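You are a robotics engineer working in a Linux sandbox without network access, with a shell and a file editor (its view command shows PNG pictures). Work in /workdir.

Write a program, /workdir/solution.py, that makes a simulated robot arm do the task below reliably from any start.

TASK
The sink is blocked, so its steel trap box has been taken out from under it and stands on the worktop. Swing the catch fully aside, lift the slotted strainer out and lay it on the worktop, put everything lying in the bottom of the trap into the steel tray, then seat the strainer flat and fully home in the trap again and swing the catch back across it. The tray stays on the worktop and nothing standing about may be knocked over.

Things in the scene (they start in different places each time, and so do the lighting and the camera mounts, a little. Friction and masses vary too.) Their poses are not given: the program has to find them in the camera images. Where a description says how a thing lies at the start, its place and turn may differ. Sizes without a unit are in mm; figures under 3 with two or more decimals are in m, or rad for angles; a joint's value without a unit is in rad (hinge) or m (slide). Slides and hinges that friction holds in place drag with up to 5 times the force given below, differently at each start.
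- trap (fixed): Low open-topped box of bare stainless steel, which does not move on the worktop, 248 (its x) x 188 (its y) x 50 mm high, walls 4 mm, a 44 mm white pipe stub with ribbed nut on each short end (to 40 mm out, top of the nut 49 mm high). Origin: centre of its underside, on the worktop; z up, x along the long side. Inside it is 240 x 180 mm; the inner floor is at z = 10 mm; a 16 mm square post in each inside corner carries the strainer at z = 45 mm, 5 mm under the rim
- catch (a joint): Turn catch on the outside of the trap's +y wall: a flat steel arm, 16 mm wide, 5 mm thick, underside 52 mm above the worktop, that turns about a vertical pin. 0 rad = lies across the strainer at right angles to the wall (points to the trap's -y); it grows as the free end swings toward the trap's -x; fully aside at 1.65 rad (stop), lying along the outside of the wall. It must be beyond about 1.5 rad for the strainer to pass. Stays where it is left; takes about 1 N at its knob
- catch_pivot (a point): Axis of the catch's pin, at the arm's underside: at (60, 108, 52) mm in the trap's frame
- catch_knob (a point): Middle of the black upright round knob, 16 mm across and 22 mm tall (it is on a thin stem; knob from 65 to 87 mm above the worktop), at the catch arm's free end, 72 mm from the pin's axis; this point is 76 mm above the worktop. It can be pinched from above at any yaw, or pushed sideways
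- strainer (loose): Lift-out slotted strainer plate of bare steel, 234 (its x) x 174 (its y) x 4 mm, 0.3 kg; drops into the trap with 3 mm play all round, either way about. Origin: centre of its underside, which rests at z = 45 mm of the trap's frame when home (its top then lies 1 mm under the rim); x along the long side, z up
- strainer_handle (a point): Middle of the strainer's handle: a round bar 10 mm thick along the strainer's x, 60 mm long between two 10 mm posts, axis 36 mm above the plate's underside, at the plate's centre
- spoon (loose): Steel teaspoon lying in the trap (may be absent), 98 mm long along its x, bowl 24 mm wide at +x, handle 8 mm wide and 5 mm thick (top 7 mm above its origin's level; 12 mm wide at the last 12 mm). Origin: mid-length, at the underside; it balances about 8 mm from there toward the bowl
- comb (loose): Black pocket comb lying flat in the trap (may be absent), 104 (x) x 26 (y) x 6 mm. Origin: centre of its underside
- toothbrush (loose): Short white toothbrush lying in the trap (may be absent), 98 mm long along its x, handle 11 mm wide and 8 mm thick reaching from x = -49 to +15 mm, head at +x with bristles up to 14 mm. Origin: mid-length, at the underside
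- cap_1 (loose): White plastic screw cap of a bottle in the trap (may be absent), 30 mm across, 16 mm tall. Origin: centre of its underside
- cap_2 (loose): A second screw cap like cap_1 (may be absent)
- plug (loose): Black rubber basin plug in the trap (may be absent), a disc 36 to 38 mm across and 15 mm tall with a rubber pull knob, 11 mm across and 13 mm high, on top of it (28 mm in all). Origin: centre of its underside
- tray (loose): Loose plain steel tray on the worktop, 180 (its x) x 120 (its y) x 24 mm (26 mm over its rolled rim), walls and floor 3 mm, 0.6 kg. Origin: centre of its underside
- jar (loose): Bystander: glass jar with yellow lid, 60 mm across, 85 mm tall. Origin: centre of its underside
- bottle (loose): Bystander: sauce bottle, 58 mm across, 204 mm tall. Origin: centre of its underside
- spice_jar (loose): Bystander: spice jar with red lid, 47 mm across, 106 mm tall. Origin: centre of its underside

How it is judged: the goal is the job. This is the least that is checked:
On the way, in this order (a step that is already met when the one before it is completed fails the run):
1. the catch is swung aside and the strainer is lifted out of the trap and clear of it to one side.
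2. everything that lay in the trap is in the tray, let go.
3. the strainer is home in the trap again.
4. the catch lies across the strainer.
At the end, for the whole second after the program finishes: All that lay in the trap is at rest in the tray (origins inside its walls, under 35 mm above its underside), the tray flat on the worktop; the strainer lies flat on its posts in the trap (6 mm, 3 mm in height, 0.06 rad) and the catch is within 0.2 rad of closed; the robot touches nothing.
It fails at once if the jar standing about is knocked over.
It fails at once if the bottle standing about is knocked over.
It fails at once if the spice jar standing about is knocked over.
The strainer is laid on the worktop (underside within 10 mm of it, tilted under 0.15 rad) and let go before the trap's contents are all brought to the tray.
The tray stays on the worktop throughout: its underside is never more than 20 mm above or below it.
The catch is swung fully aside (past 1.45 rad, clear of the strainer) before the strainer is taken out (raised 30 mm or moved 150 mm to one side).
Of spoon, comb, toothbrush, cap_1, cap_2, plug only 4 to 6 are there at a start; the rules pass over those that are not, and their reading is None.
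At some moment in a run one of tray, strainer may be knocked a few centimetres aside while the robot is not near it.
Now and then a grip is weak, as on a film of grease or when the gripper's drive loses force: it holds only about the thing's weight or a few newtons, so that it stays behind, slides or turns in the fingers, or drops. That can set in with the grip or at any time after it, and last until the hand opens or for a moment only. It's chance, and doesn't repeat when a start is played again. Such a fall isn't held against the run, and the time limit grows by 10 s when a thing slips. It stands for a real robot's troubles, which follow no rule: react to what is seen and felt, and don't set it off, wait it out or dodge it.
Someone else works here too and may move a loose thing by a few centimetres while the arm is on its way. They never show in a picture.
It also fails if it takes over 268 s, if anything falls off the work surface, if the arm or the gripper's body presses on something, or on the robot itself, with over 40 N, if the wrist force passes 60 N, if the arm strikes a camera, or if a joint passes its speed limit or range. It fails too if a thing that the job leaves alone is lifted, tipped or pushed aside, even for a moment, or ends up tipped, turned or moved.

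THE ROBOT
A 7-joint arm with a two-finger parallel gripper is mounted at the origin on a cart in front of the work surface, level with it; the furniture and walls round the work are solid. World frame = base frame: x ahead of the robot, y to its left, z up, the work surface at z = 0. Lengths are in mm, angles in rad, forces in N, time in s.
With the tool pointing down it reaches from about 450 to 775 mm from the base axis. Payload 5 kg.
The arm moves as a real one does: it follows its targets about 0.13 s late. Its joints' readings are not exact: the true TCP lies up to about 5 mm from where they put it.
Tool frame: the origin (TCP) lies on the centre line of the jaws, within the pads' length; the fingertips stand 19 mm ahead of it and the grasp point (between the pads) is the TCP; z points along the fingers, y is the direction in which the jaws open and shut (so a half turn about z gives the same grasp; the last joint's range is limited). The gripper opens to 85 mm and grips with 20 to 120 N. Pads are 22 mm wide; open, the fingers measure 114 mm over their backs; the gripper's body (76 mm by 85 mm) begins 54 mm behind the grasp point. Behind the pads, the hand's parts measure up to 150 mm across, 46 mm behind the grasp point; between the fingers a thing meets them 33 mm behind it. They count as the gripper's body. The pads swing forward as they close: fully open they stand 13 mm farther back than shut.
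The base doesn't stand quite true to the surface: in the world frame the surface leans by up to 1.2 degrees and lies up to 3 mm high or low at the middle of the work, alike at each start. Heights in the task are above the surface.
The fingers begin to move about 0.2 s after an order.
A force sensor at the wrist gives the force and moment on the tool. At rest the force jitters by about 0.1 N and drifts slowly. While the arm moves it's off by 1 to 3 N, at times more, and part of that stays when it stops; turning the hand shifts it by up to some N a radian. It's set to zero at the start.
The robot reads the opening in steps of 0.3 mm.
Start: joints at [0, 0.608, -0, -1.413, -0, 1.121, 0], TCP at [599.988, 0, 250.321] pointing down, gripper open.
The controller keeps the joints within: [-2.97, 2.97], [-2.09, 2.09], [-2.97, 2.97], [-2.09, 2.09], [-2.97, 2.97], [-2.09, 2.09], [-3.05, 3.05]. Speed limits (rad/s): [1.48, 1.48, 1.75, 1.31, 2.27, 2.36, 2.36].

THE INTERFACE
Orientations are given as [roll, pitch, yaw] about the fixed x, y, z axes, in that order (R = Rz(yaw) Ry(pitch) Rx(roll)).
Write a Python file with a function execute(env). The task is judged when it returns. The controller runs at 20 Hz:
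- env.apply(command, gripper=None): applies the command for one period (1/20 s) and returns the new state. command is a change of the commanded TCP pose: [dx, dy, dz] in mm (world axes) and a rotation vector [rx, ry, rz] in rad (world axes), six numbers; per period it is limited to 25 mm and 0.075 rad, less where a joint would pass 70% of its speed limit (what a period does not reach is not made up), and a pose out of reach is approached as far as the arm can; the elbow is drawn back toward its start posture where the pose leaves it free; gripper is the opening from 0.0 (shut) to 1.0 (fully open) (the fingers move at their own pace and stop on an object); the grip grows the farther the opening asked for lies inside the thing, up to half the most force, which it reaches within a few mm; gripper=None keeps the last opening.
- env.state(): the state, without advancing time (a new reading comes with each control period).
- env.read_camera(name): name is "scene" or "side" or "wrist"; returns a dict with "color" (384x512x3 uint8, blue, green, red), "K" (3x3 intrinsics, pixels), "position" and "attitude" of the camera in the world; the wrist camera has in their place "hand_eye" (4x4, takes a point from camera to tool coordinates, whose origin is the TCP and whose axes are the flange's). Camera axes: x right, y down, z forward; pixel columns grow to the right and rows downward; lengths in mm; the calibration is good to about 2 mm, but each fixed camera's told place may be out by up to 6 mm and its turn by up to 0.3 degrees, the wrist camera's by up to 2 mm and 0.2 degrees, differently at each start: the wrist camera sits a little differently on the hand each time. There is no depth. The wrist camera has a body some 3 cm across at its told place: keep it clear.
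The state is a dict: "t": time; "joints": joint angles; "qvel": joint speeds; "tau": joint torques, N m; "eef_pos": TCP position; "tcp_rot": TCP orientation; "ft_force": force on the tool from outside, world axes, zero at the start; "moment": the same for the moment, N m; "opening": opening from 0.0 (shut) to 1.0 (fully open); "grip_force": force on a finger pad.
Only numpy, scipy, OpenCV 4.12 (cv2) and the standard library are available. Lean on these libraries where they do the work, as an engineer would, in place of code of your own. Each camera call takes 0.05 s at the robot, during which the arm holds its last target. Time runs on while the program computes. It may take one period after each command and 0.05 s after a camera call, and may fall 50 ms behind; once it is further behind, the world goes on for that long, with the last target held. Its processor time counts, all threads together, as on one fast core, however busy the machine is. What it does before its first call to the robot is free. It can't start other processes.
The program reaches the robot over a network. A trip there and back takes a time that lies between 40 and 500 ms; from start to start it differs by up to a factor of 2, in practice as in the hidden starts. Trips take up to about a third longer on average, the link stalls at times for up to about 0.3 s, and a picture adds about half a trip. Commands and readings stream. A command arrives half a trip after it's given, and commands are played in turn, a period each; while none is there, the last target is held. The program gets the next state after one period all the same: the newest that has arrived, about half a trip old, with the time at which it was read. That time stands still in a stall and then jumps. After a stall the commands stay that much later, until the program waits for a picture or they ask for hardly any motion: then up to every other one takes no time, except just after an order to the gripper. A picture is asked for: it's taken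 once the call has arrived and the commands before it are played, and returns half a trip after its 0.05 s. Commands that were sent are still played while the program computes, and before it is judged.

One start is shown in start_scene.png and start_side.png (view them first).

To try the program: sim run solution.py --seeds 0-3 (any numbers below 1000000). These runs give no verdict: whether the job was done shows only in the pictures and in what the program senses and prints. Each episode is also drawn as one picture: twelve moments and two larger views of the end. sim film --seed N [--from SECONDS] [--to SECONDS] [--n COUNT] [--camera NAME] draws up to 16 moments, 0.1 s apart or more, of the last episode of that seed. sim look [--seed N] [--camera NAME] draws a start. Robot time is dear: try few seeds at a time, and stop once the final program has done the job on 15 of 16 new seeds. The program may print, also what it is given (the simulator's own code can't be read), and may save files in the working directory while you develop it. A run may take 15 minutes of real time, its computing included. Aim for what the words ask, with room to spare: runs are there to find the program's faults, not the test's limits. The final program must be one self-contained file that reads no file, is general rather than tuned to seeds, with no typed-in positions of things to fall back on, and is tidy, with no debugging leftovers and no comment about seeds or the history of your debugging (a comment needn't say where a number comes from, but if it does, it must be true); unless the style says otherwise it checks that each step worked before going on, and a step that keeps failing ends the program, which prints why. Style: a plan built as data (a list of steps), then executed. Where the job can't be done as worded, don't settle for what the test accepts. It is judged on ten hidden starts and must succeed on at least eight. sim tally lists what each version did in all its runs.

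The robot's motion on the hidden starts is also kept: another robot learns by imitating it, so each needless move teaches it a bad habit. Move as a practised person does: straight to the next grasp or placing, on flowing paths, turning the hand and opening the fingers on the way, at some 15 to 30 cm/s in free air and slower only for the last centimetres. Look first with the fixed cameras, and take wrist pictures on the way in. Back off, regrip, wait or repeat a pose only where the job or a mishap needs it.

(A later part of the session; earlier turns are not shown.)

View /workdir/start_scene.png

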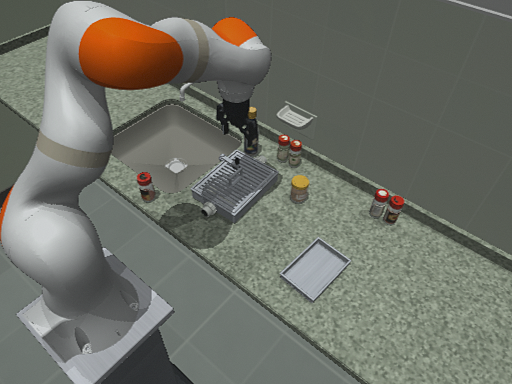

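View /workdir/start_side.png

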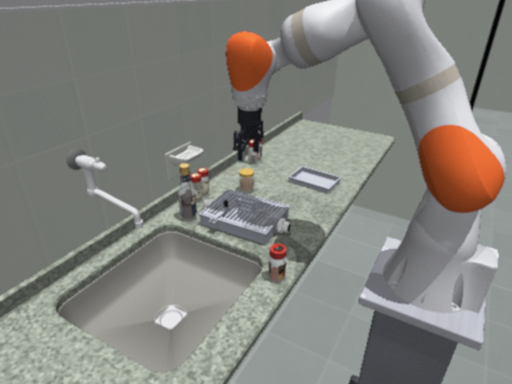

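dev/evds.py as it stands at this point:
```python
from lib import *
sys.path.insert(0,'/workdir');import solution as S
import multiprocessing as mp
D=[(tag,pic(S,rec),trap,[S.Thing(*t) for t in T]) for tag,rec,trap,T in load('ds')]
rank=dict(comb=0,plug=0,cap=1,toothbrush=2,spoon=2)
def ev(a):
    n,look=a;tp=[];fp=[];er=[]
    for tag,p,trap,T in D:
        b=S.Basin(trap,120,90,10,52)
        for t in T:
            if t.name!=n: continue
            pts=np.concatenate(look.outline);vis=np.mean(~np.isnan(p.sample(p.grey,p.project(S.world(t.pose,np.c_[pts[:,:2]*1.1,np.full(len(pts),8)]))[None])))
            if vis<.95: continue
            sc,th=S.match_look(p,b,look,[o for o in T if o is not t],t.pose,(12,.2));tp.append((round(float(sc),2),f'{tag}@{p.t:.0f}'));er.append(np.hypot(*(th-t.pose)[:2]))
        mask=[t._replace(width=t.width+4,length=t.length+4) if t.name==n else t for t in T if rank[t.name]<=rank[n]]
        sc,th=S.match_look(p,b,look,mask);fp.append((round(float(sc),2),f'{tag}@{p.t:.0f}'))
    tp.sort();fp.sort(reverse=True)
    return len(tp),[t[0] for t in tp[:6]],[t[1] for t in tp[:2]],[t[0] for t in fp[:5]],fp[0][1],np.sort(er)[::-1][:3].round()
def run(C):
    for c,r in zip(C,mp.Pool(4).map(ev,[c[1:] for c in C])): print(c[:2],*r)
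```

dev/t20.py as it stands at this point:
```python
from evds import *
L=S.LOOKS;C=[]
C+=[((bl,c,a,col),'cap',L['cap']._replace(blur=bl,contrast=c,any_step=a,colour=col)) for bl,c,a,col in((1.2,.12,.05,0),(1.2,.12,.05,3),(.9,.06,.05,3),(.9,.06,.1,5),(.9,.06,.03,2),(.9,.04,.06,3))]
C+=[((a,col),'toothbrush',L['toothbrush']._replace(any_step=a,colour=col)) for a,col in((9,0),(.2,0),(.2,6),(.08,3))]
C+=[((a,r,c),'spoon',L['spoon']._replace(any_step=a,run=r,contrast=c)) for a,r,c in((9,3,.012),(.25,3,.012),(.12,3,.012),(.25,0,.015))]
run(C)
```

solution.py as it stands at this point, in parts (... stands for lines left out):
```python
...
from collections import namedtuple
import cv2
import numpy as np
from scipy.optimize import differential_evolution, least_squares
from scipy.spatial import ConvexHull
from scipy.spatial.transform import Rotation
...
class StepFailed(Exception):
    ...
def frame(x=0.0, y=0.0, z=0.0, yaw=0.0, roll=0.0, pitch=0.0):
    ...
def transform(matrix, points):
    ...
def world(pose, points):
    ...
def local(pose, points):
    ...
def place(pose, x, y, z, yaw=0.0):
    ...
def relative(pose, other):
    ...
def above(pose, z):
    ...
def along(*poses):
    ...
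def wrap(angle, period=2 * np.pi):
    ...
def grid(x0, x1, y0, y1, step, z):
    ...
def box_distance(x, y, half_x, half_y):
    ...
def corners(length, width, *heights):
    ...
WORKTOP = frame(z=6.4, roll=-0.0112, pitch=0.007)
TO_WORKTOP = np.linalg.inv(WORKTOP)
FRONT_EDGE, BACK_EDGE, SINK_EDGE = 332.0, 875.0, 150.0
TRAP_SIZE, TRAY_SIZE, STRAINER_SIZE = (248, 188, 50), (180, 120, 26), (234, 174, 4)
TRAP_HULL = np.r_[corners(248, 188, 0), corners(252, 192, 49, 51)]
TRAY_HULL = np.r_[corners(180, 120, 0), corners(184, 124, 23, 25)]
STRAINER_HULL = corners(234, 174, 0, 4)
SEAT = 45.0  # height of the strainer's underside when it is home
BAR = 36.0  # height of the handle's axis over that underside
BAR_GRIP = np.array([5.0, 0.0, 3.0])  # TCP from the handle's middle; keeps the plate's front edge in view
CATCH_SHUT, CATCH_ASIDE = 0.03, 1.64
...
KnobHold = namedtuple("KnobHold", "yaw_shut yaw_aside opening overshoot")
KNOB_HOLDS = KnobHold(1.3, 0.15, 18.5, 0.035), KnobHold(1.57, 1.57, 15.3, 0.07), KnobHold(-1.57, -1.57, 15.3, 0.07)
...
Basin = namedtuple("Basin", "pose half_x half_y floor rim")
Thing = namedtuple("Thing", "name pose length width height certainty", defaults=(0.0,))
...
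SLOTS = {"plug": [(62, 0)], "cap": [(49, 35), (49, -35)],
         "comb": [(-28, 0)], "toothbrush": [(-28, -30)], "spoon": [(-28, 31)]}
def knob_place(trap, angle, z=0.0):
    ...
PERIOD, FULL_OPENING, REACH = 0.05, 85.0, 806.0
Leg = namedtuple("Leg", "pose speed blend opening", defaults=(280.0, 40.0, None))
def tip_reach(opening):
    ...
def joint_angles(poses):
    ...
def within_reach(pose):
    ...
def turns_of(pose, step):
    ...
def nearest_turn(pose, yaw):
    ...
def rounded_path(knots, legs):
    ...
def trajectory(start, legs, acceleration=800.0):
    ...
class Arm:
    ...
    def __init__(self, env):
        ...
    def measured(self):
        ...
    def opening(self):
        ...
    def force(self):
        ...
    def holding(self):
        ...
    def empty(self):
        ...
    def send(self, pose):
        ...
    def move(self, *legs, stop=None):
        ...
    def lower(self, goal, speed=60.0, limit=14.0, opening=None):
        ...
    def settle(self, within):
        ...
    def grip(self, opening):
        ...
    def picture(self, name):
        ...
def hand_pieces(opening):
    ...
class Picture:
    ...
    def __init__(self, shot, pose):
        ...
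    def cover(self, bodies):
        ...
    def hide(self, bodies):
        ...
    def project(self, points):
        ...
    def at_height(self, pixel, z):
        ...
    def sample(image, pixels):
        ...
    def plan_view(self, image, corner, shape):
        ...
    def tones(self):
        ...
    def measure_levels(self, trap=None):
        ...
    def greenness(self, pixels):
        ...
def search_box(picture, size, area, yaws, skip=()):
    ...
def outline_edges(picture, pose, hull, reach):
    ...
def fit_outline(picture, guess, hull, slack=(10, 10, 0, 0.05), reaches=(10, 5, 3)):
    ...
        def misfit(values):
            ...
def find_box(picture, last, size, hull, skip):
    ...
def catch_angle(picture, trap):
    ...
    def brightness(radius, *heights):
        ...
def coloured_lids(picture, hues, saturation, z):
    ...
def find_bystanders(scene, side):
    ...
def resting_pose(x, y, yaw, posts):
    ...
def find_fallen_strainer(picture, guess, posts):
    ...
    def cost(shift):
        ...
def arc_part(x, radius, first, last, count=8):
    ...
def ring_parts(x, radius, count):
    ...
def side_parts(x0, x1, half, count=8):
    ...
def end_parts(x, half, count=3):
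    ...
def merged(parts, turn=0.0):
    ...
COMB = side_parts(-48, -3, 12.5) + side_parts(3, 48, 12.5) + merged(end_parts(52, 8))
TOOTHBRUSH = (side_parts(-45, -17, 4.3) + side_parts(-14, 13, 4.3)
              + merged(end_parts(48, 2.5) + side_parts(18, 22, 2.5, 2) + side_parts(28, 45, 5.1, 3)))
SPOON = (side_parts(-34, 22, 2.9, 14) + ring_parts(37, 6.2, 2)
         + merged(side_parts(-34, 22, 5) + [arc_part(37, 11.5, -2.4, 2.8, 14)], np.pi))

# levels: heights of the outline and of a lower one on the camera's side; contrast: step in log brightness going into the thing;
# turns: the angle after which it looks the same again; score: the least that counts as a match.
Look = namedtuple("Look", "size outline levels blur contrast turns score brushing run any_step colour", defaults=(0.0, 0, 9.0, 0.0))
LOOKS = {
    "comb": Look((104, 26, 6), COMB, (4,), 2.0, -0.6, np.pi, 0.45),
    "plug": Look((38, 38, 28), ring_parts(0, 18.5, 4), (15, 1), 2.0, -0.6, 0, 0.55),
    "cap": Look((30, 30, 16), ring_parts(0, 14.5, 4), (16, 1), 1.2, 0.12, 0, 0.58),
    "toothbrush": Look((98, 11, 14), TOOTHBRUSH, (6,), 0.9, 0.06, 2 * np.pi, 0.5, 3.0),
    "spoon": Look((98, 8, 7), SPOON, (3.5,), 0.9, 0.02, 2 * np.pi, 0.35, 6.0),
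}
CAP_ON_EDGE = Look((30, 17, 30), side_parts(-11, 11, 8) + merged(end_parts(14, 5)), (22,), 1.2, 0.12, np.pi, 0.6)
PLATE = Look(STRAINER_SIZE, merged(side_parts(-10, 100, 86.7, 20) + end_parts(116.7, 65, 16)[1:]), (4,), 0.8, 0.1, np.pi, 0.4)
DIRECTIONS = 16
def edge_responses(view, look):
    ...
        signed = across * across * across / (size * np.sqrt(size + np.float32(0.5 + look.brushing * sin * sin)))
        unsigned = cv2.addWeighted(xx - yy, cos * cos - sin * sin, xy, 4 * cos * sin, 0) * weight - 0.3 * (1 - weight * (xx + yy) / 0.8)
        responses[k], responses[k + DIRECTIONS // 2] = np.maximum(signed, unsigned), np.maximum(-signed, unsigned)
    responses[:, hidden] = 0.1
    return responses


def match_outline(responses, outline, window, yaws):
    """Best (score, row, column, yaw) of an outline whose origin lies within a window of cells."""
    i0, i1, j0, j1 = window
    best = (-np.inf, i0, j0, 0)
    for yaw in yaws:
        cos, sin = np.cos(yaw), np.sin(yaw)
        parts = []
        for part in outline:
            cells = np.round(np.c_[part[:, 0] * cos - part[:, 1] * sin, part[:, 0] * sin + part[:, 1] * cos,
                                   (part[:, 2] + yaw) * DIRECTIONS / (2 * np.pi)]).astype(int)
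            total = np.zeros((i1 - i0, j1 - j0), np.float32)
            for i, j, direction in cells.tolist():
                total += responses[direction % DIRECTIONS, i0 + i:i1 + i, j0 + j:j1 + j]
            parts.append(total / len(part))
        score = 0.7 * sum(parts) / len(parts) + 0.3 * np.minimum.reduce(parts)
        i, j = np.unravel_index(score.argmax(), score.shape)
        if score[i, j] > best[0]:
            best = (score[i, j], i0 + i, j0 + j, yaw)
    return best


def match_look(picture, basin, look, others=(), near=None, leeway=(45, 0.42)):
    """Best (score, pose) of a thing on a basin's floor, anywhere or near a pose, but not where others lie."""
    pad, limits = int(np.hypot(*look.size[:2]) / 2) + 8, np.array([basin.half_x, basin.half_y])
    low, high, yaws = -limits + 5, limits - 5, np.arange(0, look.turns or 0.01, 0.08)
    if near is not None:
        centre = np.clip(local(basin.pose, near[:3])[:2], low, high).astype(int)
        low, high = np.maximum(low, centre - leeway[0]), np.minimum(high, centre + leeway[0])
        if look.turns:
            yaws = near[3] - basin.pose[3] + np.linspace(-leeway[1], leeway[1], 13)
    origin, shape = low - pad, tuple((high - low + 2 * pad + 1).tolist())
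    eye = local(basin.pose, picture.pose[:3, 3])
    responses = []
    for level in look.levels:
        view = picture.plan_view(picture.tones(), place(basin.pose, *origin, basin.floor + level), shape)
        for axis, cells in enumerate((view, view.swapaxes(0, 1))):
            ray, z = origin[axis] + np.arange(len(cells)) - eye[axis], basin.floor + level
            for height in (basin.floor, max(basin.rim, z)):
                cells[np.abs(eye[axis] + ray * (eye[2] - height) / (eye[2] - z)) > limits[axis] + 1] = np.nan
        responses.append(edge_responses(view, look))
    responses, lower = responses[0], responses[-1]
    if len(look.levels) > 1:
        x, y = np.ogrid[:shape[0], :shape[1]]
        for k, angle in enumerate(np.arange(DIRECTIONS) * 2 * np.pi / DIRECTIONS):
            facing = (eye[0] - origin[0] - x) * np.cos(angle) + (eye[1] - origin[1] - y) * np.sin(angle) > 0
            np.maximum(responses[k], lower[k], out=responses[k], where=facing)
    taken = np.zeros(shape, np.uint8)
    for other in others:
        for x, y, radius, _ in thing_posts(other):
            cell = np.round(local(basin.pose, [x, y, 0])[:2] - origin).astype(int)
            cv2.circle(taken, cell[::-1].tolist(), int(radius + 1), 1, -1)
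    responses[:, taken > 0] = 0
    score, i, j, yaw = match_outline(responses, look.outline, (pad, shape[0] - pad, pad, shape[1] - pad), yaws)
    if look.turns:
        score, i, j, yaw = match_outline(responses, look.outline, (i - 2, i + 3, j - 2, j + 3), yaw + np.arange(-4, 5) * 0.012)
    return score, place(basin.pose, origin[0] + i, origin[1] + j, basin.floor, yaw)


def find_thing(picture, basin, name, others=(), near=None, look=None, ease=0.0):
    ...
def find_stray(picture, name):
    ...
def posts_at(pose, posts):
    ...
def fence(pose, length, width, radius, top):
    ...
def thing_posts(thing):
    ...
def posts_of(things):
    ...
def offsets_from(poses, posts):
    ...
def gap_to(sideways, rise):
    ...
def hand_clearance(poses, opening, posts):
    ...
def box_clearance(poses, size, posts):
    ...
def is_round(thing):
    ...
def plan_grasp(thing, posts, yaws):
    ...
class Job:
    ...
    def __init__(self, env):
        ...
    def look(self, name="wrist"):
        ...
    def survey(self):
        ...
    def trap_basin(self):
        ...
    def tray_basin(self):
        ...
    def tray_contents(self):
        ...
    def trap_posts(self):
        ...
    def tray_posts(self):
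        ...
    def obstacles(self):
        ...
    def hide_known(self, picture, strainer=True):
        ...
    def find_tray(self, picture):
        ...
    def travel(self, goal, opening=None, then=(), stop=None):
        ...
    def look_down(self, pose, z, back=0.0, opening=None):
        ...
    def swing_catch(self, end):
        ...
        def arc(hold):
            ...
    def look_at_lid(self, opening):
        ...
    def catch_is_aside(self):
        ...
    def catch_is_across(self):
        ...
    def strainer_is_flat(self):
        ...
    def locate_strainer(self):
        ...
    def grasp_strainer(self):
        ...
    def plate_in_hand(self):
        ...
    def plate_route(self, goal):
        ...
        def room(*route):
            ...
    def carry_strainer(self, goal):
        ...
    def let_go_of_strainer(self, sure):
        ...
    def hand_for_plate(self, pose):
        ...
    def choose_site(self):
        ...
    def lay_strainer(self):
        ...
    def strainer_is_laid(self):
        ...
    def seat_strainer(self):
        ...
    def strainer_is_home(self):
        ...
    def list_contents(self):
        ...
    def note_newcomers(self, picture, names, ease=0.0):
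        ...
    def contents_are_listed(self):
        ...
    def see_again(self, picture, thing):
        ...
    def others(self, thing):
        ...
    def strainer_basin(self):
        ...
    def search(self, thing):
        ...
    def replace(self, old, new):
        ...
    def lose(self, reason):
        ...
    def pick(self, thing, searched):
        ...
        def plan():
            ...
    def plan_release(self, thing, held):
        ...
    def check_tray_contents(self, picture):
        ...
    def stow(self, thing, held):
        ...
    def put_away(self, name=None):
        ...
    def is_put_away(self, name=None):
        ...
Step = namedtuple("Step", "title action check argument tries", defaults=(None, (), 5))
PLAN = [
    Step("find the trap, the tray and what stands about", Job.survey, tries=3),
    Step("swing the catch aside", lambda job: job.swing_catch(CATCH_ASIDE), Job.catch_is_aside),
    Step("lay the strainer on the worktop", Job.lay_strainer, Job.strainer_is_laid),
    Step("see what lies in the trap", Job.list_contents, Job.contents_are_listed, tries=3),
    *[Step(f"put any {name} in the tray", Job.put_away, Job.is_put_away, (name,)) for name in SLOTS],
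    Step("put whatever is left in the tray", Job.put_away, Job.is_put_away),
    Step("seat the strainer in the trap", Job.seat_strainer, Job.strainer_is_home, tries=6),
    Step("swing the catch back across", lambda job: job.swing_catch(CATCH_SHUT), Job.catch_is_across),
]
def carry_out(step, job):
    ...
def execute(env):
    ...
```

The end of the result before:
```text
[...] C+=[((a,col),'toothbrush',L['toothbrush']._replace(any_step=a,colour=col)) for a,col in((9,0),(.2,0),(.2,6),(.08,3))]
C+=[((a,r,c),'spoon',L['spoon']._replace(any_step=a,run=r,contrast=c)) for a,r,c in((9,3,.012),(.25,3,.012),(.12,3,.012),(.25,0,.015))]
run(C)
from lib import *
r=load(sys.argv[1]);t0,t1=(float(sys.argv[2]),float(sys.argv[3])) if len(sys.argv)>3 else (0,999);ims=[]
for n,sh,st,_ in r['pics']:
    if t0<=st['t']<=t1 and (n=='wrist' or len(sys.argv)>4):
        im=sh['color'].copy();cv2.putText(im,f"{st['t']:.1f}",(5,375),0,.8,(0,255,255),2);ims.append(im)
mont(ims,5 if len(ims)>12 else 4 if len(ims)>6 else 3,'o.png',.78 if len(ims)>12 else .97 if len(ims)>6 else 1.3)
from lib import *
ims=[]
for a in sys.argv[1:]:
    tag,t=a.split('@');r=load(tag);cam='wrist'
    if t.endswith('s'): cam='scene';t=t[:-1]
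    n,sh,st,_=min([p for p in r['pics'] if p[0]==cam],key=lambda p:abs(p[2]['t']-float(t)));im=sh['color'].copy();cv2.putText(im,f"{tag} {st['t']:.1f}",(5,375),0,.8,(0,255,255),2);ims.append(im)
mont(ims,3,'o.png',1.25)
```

```bash
cd /workdir && sed -n 900,1030p solution.py; echo ......; sed -n 1270,1340p solution.py
```

```bash
cd /workdir && cat dev/out_c.txt; nproc; sim tally
```

```text
        self.travel(view, opening)
        return self.look()

    # ---- the catch

    def swing_catch(self, end):
        arm = self.arm

        def arc(hold):
            angles = np.linspace(self.catch, end + np.sign(end - self.catch) * hold.overshoot, 20)
            yaws = self.trap[3] + np.interp(angles, (CATCH_SHUT, CATCH_ASIDE), hold[:2])
            return np.c_[knob_place(self.trap, angles, 92), yaws]

        hold = max(KNOB_HOLDS, key=lambda hold: min(hand_clearance(arc(hold), 28, self.bystanders).min(), 12))
        poses = arc(hold)
        self.travel(above(poses[0], 128), 28, then=[Leg(above(poses[0], 108), 160), Leg(poses[0], 80)])
        arm.grip(hold.opening)
        arm.move(*[Leg(pose, 150, 5) for pose in poses[1:]], stop=lambda: np.linalg.norm(arm.force) > 28)
        arm.grip(27)
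        self.catch = end

    def look_at_lid(self, opening):
        """From over the strainer's handle, where the catch and three sides of the trap are in view."""
        picture = self.look_down(self.trap, 145, opening=opening)
        self.catch = catch_angle(picture, self.trap)
        print("   catch", round(self.catch, 3))
        return picture

    def catch_is_aside(self):
        pose, support = fit_outline(self.look_at_lid(32), self.trap, TRAP_HULL, reaches=(5, 3))
        if support > 25:
            self.trap += 0.6 * (pose - self.trap)
        return self.catch > 1.55

    def catch_is_across(self):
        self.look_at_lid(27)
        return abs(self.catch) < 0.14

    # ---- the strainer

    def strainer_is_flat(self):
        return self.strainer[2] < 3 and np.abs(self.strainer[4:]).max() < 0.04

    def locate_strainer(self):
        """Looks for the strainer from high up after it has slipped or was not where it had been left."""
        view = nearest_turn(self.strainer[:4], self.arm.pose[3])
        picture = self.look_down(view, 235, 45, 60)
        supports = np.r_[self.trap_posts()[:-1], self.tray_posts(), posts_at(self.trap, fence((0, 0, 0, 0), 228, 168, 1, 10)[::6])]
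        pose = find_fallen_strainer(self.hide_known(picture, strainer=False), self.strainer, supports)
        flat, support = fit_outline(picture, np.r_[above(pose, 0), 0, 0], STRAINER_HULL, (10, 10, 0, 0.05, 0, 0))
        self.strainer, self.strainer_sure = flat if pose[2] < 8 and support > 25 else pose, True
        print("   strainer located", np.round(self.strainer, 2), np.round(pose, 2), support)

    def grasp_strainer(self):
        """Starts closing the fingers on the handle of the strainer, wherever it lies."""
        arm = self.arm
        if self.strainer_sure and self.strainer_is_flat():
            picture = self.look_down(nearest_turn(self.strainer[:4], self.trap[3]), 130, -8, 40)
            pose = find_box(picture, self.strainer, STRAINER_SIZE, STRAINER_HULL, [(self.trap, 256, 196), (self.tray, 184, 124)])
            self.strainer_sure = pose is not None
            print("   strainer", self.strainer, pose)
            if self.strainer_sure:
                self.strainer = np.r_[pose, 0, 0]
        if not self.strainer_sure:
            self.locate_strainer()
        bar = nearest_turn(place(self.strainer, 0, 0, BAR), self.trap[3])
        hand = within_reach(place(bar, *BAR_GRIP))
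        askew = np.abs(self.strainer[4:]).max() > 0.01 or self.strainer[2] > SEAT + 1
        if np.hypot(*(hand - arm.pose)[:2]) > 60 or abs(hand[3] - arm.pose[3]) > 0.6 or arm.pose[2] > 200:
            self.travel(above(hand, hand[2] + 50), 44)
        if not arm.lower(hand, 20 if askew else 70):
            self.strainer_sure = False
            raise StepFailed("the fingers met something over the strainer's handle")
        tilt = self.strainer[4:] * np.cos(bar[3] - self.strainer[3])
        self.bar_in_hand[[0, 2, 4, 5]] = *relative(hand, bar)[[0, 2]], *tilt
        arm.ordered = 0
        arm.send(arm.pose)

    def plate_in_hand(self):
        """Pose of the held plate's middle in the hand's frame."""
        return np.r_[world(self.bar_in_hand, [0, 0, -BAR]), self.bar_in_hand[3:]]

    def plate_route(self, goal):
        """Hand poses that take the plate to the goal: straight, round the things standing about, or over them."""
        hang = -world(self.plate_in_hand(), STRAINER_HULL)[:, 2].min()

        def room(*route):
            return box_clearance(along(*route) - [0, 0, hang + 15, 0], np.add(STRAINER_SIZE, [10, 0, 0]), self.bystanders).min()

        for underside, margin in ((76, 22), (76, 14), (122, 14)):
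            up, over = (within_reach(above(pose, max(underside + hang, pose[2]))) for pose in (self.arm.pose, goal))
            vias = [up + share * (over - up) - [back, 0, 0, 0]
                    for back in range(20, 181, 20) for share in (0.5, 0.3, 0.7, 0.15, 0.85, 0.03, 0.97)]
            routes = [[up, over]] + [[up, via, over] for via in vias if np.hypot(*via[:2]) > 445]
            routes.sort(key=lambda route: np.linalg.norm(np.diff(route, axis=0)[:, :2], axis=1).sum())
            wanted = min(margin, room(up, up) - 2, room(over, over) - 2)
            for route in routes:
                if room(*route) > wanted:
                    return route
        raise StepFailed("there is no free way for the strainer")

    def carry_strainer(self, goal):
        """Takes the strainer to a hand pose and sees there how it sits in the fingers; False if that is unclear."""
        arm, route = self.arm, self.plate_route(goal)
        arm.grip(0)
        legs = [Leg(above(arm.pose, arm.pose[2] + 12), 70), Leg(route[0], 200, 16)] if route[0][2] > arm.pose[2] + 14 else [Leg(route[0])]
        legs += [Leg(pose, 250, 35) for pose in route[1:]] + [Leg(goal, 200)] * int(route[-1][2] > goal[2] + 1)
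        rest = arm.force
        carried = arm.holding() and arm.move(*legs, stop=lambda: arm.empty() or np.linalg.norm(arm.force - rest) > 25)
        picture = self.look() if carried else None
        if not carried or arm.empty():
            self.let_go_of_strainer(sure=False)
            raise StepFailed("the strainer did not come along in the fingers")
        picture.pose = np.linalg.inv(frame(*arm.pose)) @ picture.pose
        pose, support = fit_outline(picture, self.bar_in_hand, STRAINER_HULL - [0, 0, BAR], (8, 2, 8, 0.01, 0.1, 0.1), (14, 6, 3))
        print("   in hand", np.round(pose, 3), round(support))
        if support > 20:
            pose[2] = min(pose[2], self.bar_in_hand[2])  # it can only have slid down
            self.bar_in_hand = pose
        return support > 20

    def let_go_of_strainer(self, sure):
        plate = self.plate_in_hand()
        self.strainer = np.r_[place((*self.arm.measured()[:3, 3], self.arm.pose[3]), *plate[:4]), 0, 0]
        self.strainer_sure = sure and self.arm.holding()
        self.arm.grip(26)

    def hand_for_plate(self, pose):
        """The hand pose that brings the held strainer to a level pose."""
        yaw = pose[3] - self.bar_in_hand[3]
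        return place((pose[0], pose[1], pose[2] + BAR, yaw), *-self.bar_in_hand[:3])
......
            if not self.find_tray(picture):
                raise StepFailed("the tray is not to be seen")
        if self.tray_in_doubt:
            self.check_tray_contents(picture)
        hand, pose = self.plan_release(thing, held)
        down = arm.holding() and arm.lower(hand, 35 if self.tray_in_doubt else 70)
        kept = arm.holding()
        if kept:
            arm.grip(arm.opening + 9)
        if not (down and kept):
            self.lose(f"the {thing.name} did not go down cleanly in the tray")
        self.stowed.append(thing._replace(pose=relative(self.tray, pose)))
        self.replace(thing, None)

    def put_away(self, name=None):
        """Brings every loose thing of this name, or of any name, to the tray."""
        while not self.is_put_away(name):
            thing = [thing for thing in self.loose if name in (None, thing.name)][-1]
            searched = self.lost_at is not None
            if searched:
                thing = self.replace(thing, self.search(thing))
                self.lost_at = None
            if thing:
                if self.arm.empty():
                    self.in_hand = self.pick(thing, searched)
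                self.stow(*self.in_hand)
            self.felt = False

    def is_put_away(self, name=None):
        return not any(name in (None, thing.name) for thing in self.loose)


# ---------------------------------------------------------------- the plan

Step = namedtuple("Step", "title action check argument tries", defaults=(None, (), 5))

PLAN = [
    Step("find the trap, the tray and what stands about", Job.survey, tries=3),
    Step("swing the catch aside", lambda job: job.swing_catch(CATCH_ASIDE), Job.catch_is_aside),
    Step("lay the strainer on the worktop", Job.lay_strainer, Job.strainer_is_laid),
    Step("see what lies in the trap", Job.list_contents, Job.contents_are_listed, tries=3),
    *[Step(f"put any {name} in the tray", Job.put_away, Job.is_put_away, (name,)) for name in SLOTS],
    Step("put whatever is left in the tray", Job.put_away, Job.is_put_away),
    Step("seat the strainer in the trap", Job.seat_strainer, Job.strainer_is_home, tries=6),
    Step("swing the catch back across", lambda job: job.swing_catch(CATCH_SHUT), Job.catch_is_across),
]


def carry_out(step, job):
    """Tries a step until its check holds; returns None, or why the last try failed."""
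    for _ in range(step.tries):
        try:
            step.action(job, *step.argument)
            if step.check is None or step.check(job, *step.argument):
                return None
            reason = "the check afterwards did not hold"
        except StepFailed as failure:
            reason = str(failure)
        print(f"{job.arm.state['t']:.1f} s, {step.title}: {reason}")
    return reason


def execute(env):
    np.set_printoptions(precision=3, suppress=True, linewidth=200)
    job = Job(env)
    for step in PLAN:
        reason = carry_out(step, job)
        if reason:
            print(f"Giving up: could not {step.title}: {reason}")
            return
        print(f"{job.arm.state['t']:.1f} s, done: {step.title}")
```

```text
seed 3: ran (54.66 s, 0.45 s of it while the program computed)
  peaks (forces smoothed over 0.04 s; joint_speed as a share of its limit): {'wrist_N': 10.72, 'joint_speed': 0.56}; upsets: ['tray was moved 25 mm at 7.3 s', 'strainer knocked at 29.9 s']
  printed:
    0.3 s, done: find the trap, the tray and what stands about
       catch 1.63
    5.5 s, done: swing the catch aside
       tray shift [ 0.04 -0.03  0.   -0.  ]
       site [ 472.    -564.       0.       0.035] [ 51.222 215.131 347.965]
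       in hand [-5.694  0.463 -2.851 -0.001  0.006 -0.003] 72
    11.2 s, done: lay the strainer on the worktop
       match comb 0.19 [ 64.   -36.    10.     1.61]
       match plug 0.18 [-97.  -1.  10.   0.]
       match cap 0.87 [68. 50. 10.  0.]
       match cap 0.66 [-0. 50. 10.  0.]
       match toothbrush 0.67 [-76.   -35.    10.     1.38]
       match spoon 0.4 [ 72.   -33.    10.     1.52]
    14.2 s, done: see what lies in the trap
    14.2 s, done: put any plug in the tray
       grasp [596.09  21.23  32.36   1.34] 46 9.8
       match cap 0.87 [-0. 51. 10.  0.]
       grasp [596.05  22.23  32.36   1.34] 46 9.2
    LOG /workdir/dev/data/r_3384.pkl
       gripped 26.9 [-2.6 -0.3  9.7]
       release [49.  35.   5.5  0. ] 4.5
       tray shift [-10.59  20.96   0.     0.  ]
       release [49.  35.   5.5  0. ] 4.5
       grasp [664.04  23.65  32.36   1.08] 46 7.5
       match cap 0.87 [67. 50. 10.  0.]
       grasp [663.04  23.61  32.36   1.08] 46 7.4
       gripped 26.9 [-1.3  0.1  7.5]
       release [ 49.  -35.    5.5   0. ] 4.5
       tray shift [-0.1 -1.1  0.   0. ]
       release [ 49.  -35.    5.5   0. ] 4.5
    26.6 s, done: put any cap in the tray
    26.6 s, done: put any comb in the tray
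       grasp [523.15 -66.41  30.69   1.42] 27 4.1
       match toothbrush 0.75 [-75.   -33.    10.     1.36]
       grasp [524.08 -64.37  30.69   1.4 ] 27 4.1
       gripped 8.6 [-2.2  0.4  8.8]
       release [-28. -30.   7.   0.] 2.7
       tray shift [ 0.35 -1.53  0.   -0.01]
       release [-28. -30.   7.   0.] 2.7
    32.5 s, done: put any toothbrush in the tray
       grasp [670.98 -59.16  30.69   1.56] 24 4.0
       match spoon 0.54 [ 71.   -33.    10.     1.53]
       grasp [669.99 -59.2   30.69   1.57] 24 4.4
       gripped 5.3 [-0.9 -0.1  4.1]
       release [-28.  31.   7.   0.] 3.3
       tray shift [-0.36 -0.08  0.    0.02]
       release [-28.  31.   7.   0.] 3.3
    38.9 s, done: put any spoon in the tray
    38.9 s, done: put whatever is left in the tray
       strainer [ 471.288 -563.206    0.       0.035    0.       0.   ] [ 449.706 -495.95     0.       0.023]
       in hand [-5.769  0.563 -3.951  0.001 -0.006 -0.004] 57
       catch 1.628
       home 0.93 [-0.  0. 45.  0.] -3.0
    48.4 s, done: seat the strainer in the trap
       catch 0.049
    53.3 s, done: swing the catch back across
    LOG /workdir/dev/data/r_3384.pkl
seed 3 drawn, picture: /workdir/pics/film_46_3.png
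1 run
4
version 1, dev/probe.py: 24 runs, on seeds 0-23; peak wrist force 0 N, highest fall 0 mm
version 2, dev/rec_ex1.py: 1 runs, on seeds 9; peak wrist force 49 N, highest fall 0 mm
version 3, dev/rec_ex2.py: 1 runs, on seeds 3; peak wrist force 60 N, highest fall 0 mm
version 4, dev/rec_ex2.py: 1 runs, on seeds 3; peak wrist force 24 N, highest fall 0 mm
version 5, dev/rec_ex2.py: 2 runs, on seeds 3,16; peak wrist force 64 N, highest fall 0 mm
version 6, dev/rec_ex3.py: 6 runs, on seeds 1,7,11,14,19,22; peak wrist force 24 N, highest fall 0 mm
version 7, dev/rec_solution.py: 2 runs, on seeds 7,22; peak wrist force 21 N, highest fall 2 mm
version 8, dev/rec_solution.py: 8 runs, on seeds 0-7; peak wrist force 62 N, highest fall 11 mm
version 9, dev/rec_solution.py: 1 runs, on seeds 3; peak wrist force 11 N, highest fall 1 mm
The program as it stands hasn't run.
```

```bash
cd /workdir/dev && cat > t21.py <<'E'
from evds import *
look=S.LOOKS['cap']._replace(blur=.9,contrast=.06,any_step=.05,colour=3)
n='cap';TP=[];FP=[]
def crop(p,pose,txt):
    c=p.project(np.r_[pose[:2],18]);M=np.float32([[2,0,110-2*c[0]],[0,2,110-2*c[1]]])
    im=cv2.warpAffine(p.color,M,(220,220));a=np.linspace(0,6.28,12)
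    for q in p.project(np.c_[pose[0]+14.5*np.cos(a),pose[1]+14.5*np.sin(a),26+0*a]): cv2.circle(im,tuple(int(v) for v in 2*(q-c)+110),1,(0,0,255),-1)
    cv2.putText(im,txt,(3,15),0,.5,(0,255,255),1);return im
for tag,p,trap,T in D:
    b=S.Basin(trap,120,90,10,52)
    for t in T:
        if t.name!=n: continue
        pts=np.concatenate(look.outline);vis=np.mean(~np.isnan(p.sample(p.grey,p.project(S.world(t.pose,np.c_[pts[:,:2]*1.1,np.full(len(pts),8)]))[None])))
        if vis<.95: continue
        sc,th=S.match_look(p,b,look,[o for o in T if o is not t],t.pose,(12,.2));TP.append((sc,crop(p,th,f'{sc:.2f} {tag}@{p.t:.0f}')))
    mask=[t._replace(width=t.width+4,length=t.length+4) if t.name==n else t for t in T if rank[t.name]<=rank[n]]
    sc,th=S.match_look(p,b,look,mask);FP.append((sc,crop(p,th,f'F{sc:.2f} {tag}@{p.t:.0f}')))
TP.sort(key=lambda a:a[0]);FP.sort(key=lambda a:-a[0])
mont([a[1] for a in TP[:14]]+[a[1] for a in FP[:14]],7,'o.png',1)
print(len(TP),len(FP))
E
python3 t21.py
```

View /workdir/dev/o.png

```text
67 78
```

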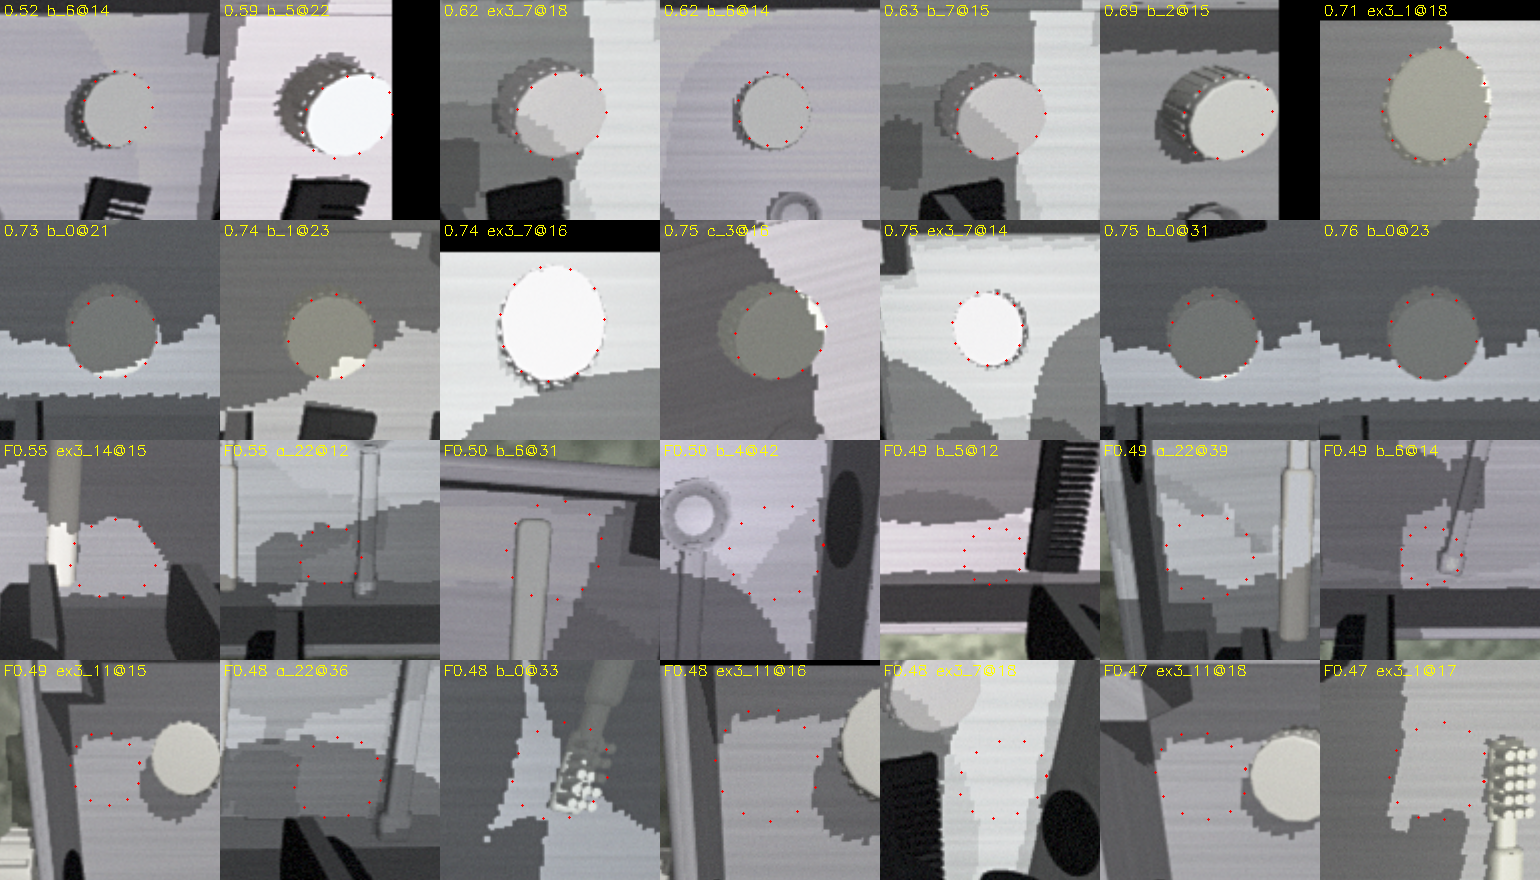

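```bash
cd /workdir/dev && cat > t22.py <<'E'
from evds import *
look=S.LOOKS['cap']._replace(blur=.9,contrast=.06,any_step=.05,colour=3)
n='cap';R=[]
def feat(p,pose,b):
    t=p.tones();t[np.isnan(p.grey)|(p.grey<45)]=np.nan
    g=S.grid(-30,31,-30,31,1,26);r=np.hypot(g[...,0],g[...,1]);g=g+[pose[0],pose[1],0]
    v=cv2.remap(t,p.project(g).astype('f4'),None,cv2.INTER_LINEAR,borderValue=(np.nan,)*3)
    fl=cv2.remap(t,p.project(S.world(b.pose,S.grid(-110,110,-80,80,3,10))).astype('f4'),None,cv2.INTER_LINEAR,borderValue=(np.nan,)*3).reshape(-1,3)
    d=np.nanmedian(v[r<11],0);ring=np.nanmedian(v[(r>19)&(r<28)],0)
    return np.r_[d-ring,d-np.nanmedian(fl,0)]
for tag,p,trap,T in D:
    b=S.Basin(trap,120,90,10,52)
    for t in T:
        if t.name!=n: continue
        pts=np.concatenate(look.outline);vis=np.mean(~np.isnan(p.sample(p.grey,p.project(S.world(t.pose,np.c_[pts[:,:2]*1.1,np.full(len(pts),8)]))[None])))
        if vis<.95: continue
        sc,th=S.match_look(p,b,look,[o for o in T if o is not t],t.pose,(12,.2));R.append((1,sc,*feat(p,th,b)))
    mask=[t._replace(width=t.width+4,length=t.length+4) if t.name==n else t for t in T if rank[t.name]<=rank[n]]
    sc,th=S.match_look(p,b,look,mask);R.append((0,sc,*feat(p,th,b)))
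R=np.array(R)
im=np.full((500,1500,3),255,'u1')
for r in R:
    c=(0,150,0) if r[0] else (0,0,255)
    cv2.circle(im,(int(250+r[4]*2000),int(500-r[1]*500)),3,c,-1)
    cv2.circle(im,(int(750+r[7]*2000),int(500-r[1]*500)),3,c,-1)
    cv2.circle(im,(int(1250+r[4]*2000),int(250-r[3]*2000)),3,c,-1)
for x in (250,750,1250): cv2.line(im,(x,0),(x,500),(0,0,0))
cv2.line(im,(0,250),(1500,250),(0,0,0))
cv2.imwrite('o.png',im)
for k in (0,1): print(np.percentile(R[R[:,0]==k][:,1:],[0,5,25,50,75,95,100],axis=0).round(3).tolist())
E
python3 t22.py
```

View /workdir/dev/o.png

```text
[[0.279, -0.254, -0.03, -0.033, -0.561, -0.038, -0.033], [0.297, -0.012, -0.004, -0.011, -0.379, -0.003, -0.013], [0.359, 0.024, -0.001, -0.0, -0.011, -0.001, -0.0], [0.41, 0.219, 0.0, 0.0, 0.065, -0.0, 0.0], [0.459, 0.481, 0.001, 0.001, 0.445, 0.001, 0.001], [0.494, 0.651, 0.003, 0.004, 0.666, 0.003, 0.002], [0.548, 0.832, 0.004, 0.006, 0.796, 0.005, 0.004]]
[[0.515, -0.212, -0.036, -0.073, -0.241, -0.042, -0.073], [0.624, 0.045, -0.027, -0.069, 0.086, -0.026, -0.068], [0.781, 0.166, -0.001, -0.055, 0.193, -0.001, -0.054], [0.894, 0.229, 0.002, -0.045, 0.271, 0.002, -0.045], [0.928, 0.314, 0.008, 0.0, 0.335, 0.008, 0.0], [0.944, 0.552, 0.018, 0.004, 0.646, 0.017, 0.003], [0.947, 0.58, 0.019, 0.004, 0.804, 0.018, 0.003]]
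```

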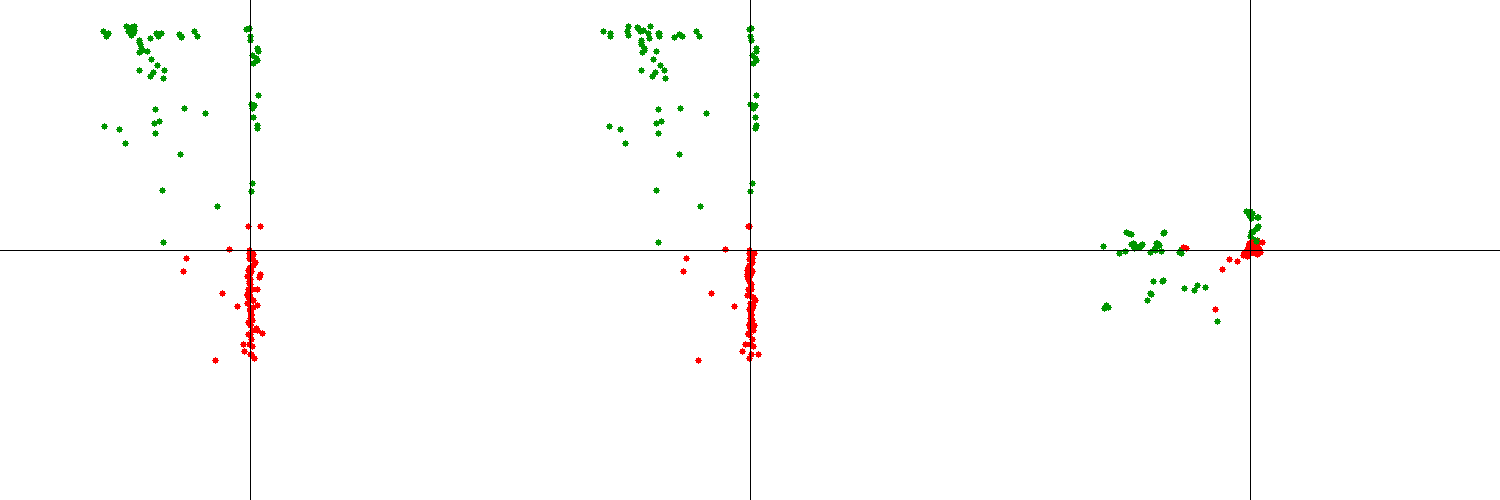

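```bash
cd /workdir && cp solution.py dev/sol_v9.py && python3 - <<'E'
s=open('solution.py').read()
s=s.replace('''defaults=(0.0, 0, 9.0, 0.0))''','''defaults=(0.0, 0, 9.0, 0.0, 0.0))''').replace('any_step colour"','any_step colour tinted"')
s=s.replace('''def match_outline(responses, outline, window, yaws):''','''def match_outline(responses, outline, window, yaws, bonus=0.0):''')
s=s.replace('''0.3 * np.minimum.reduce(parts)
''','''0.3 * np.minimum.reduce(parts) + bonus
''')
s=s.replace('''        responses.append(edge_responses(view, look))
''','''        if not responses:
            bonus = 0.0
            if look.tinted:
                known = view[..., 0] > 3.9
                tint = np.where(known[..., None], view[..., 1:] - np.median(view[known][::3, 1:], axis=0), 0)
                tint = np.linalg.norm(cv2.GaussianBlur(tint, (0, 0), 2), axis=2)
                tint = cv2.erode(tint, cv2.getStructuringElement(cv2.MORPH_ELLIPSE, (19, 19)))
                bonus = look.tinted * np.minimum(tint / 0.015, 1)[pad:-pad, pad:-pad]
        responses.append(edge_responses(view, look))
''')
s=s.replace("(pad, shape[0] - pad, pad, shape[1] - pad), yaws)","(pad, shape[0] - pad, pad, shape[1] - pad), yaws, bonus)")
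open('solution.py','w').write(s)
E
cd dev; cat > t20.py <<'E'
from evds import *
L=S.LOOKS;C=[]
C+=[((bl,c,a,col,ti),'cap',L['cap']._replace(blur=bl,contrast=c,any_step=a,colour=col,tinted=ti)) for bl,c,a,col,ti in((.9,.06,.05,3,.2),(.9,.06,.05,0,.2),(.9,.06,.05,0,.3),(.9,.06,.03,0,.3),(.9,.04,.1,0,.3),(.7,.04,.05,0,.3),(.9,.03,.03,0,.3),(1.2,.06,.05,0,.3))]
run(C)
E
python3 t20.py
```

```text
((0.9, 0.06, 0.05, 3, 0.2), 'cap') 67 [0.72, 0.79, 0.8, 0.81, 0.82, 0.83] ['b_6@14', 'b_5@22'] [0.61, 0.57, 0.55, 0.55, 0.54] b_5@38 [3. 3. 3.]
((0.9, 0.06, 0.05, 0, 0.2), 'cap') 67 [0.68, 0.78, 0.79, 0.8, 0.8, 0.81] ['b_6@14', 'b_5@22'] [0.61, 0.57, 0.55, 0.55, 0.54] b_5@38 [3. 3. 3.]
((0.9, 0.06, 0.05, 0, 0.3), 'cap') 67 [0.78, 0.82, 0.85, 0.87, 0.88, 0.89] ['b_6@14', 'ex3_22@15'] [0.71, 0.67, 0.63, 0.62, 0.61] b_5@38 [3. 3. 3.]
((0.9, 0.06, 0.03, 0, 0.3), 'cap') 67 [0.79, 0.82, 0.85, 0.87, 0.89, 0.9] ['b_6@14', 'ex3_22@15'] [0.71, 0.67, 0.63, 0.62, 0.61] b_5@38 [3. 3. 3.]
((0.9, 0.04, 0.1, 0, 0.3), 'cap') 67 [0.79, 0.83, 0.85, 0.85, 0.89, 0.89] ['ex3_7@18', 'b_6@14'] [0.75, 0.7, 0.68, 0.63, 0.63] b_5@38 [4. 4. 4.]
((0.7, 0.04, 0.05, 0, 0.3), 'cap') 67 [0.82, 0.83, 0.88, 0.88, 0.88, 0.89] ['b_6@14', 'ex3_22@15'] [0.73, 0.66, 0.62, 0.6, 0.6] b_5@38 [3. 3. 3.]
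((0.9, 0.03, 0.03, 0, 0.3), 'cap') 67 [0.87, 0.88, 0.91, 0.92, 0.92, 0.97] ['b_6@14', 'ex3_22@15'] [0.79, 0.72, 0.72, 0.67, 0.65] b_5@38 [4. 3. 3.]
((1.2, 0.06, 0.05, 0, 0.3), 'cap') 67 [0.79, 0.83, 0.84, 0.85, 0.87, 0.89] ['b_6@14', 'ex3_19@16'] [0.76, 0.69, 0.66, 0.64, 0.63] b_5@38 [3. 3. 3.]
```

```bash
cd /workdir/dev && sed -i 's/look=S.LOOKS.*/look=S.LOOKS["cap"]._replace(blur=.8,contrast=.05,any_step=.04,colour=0,tinted=.25)/' t21.py && python3 t21.py
```

View /workdir/dev/o.png

```text
67 78
```

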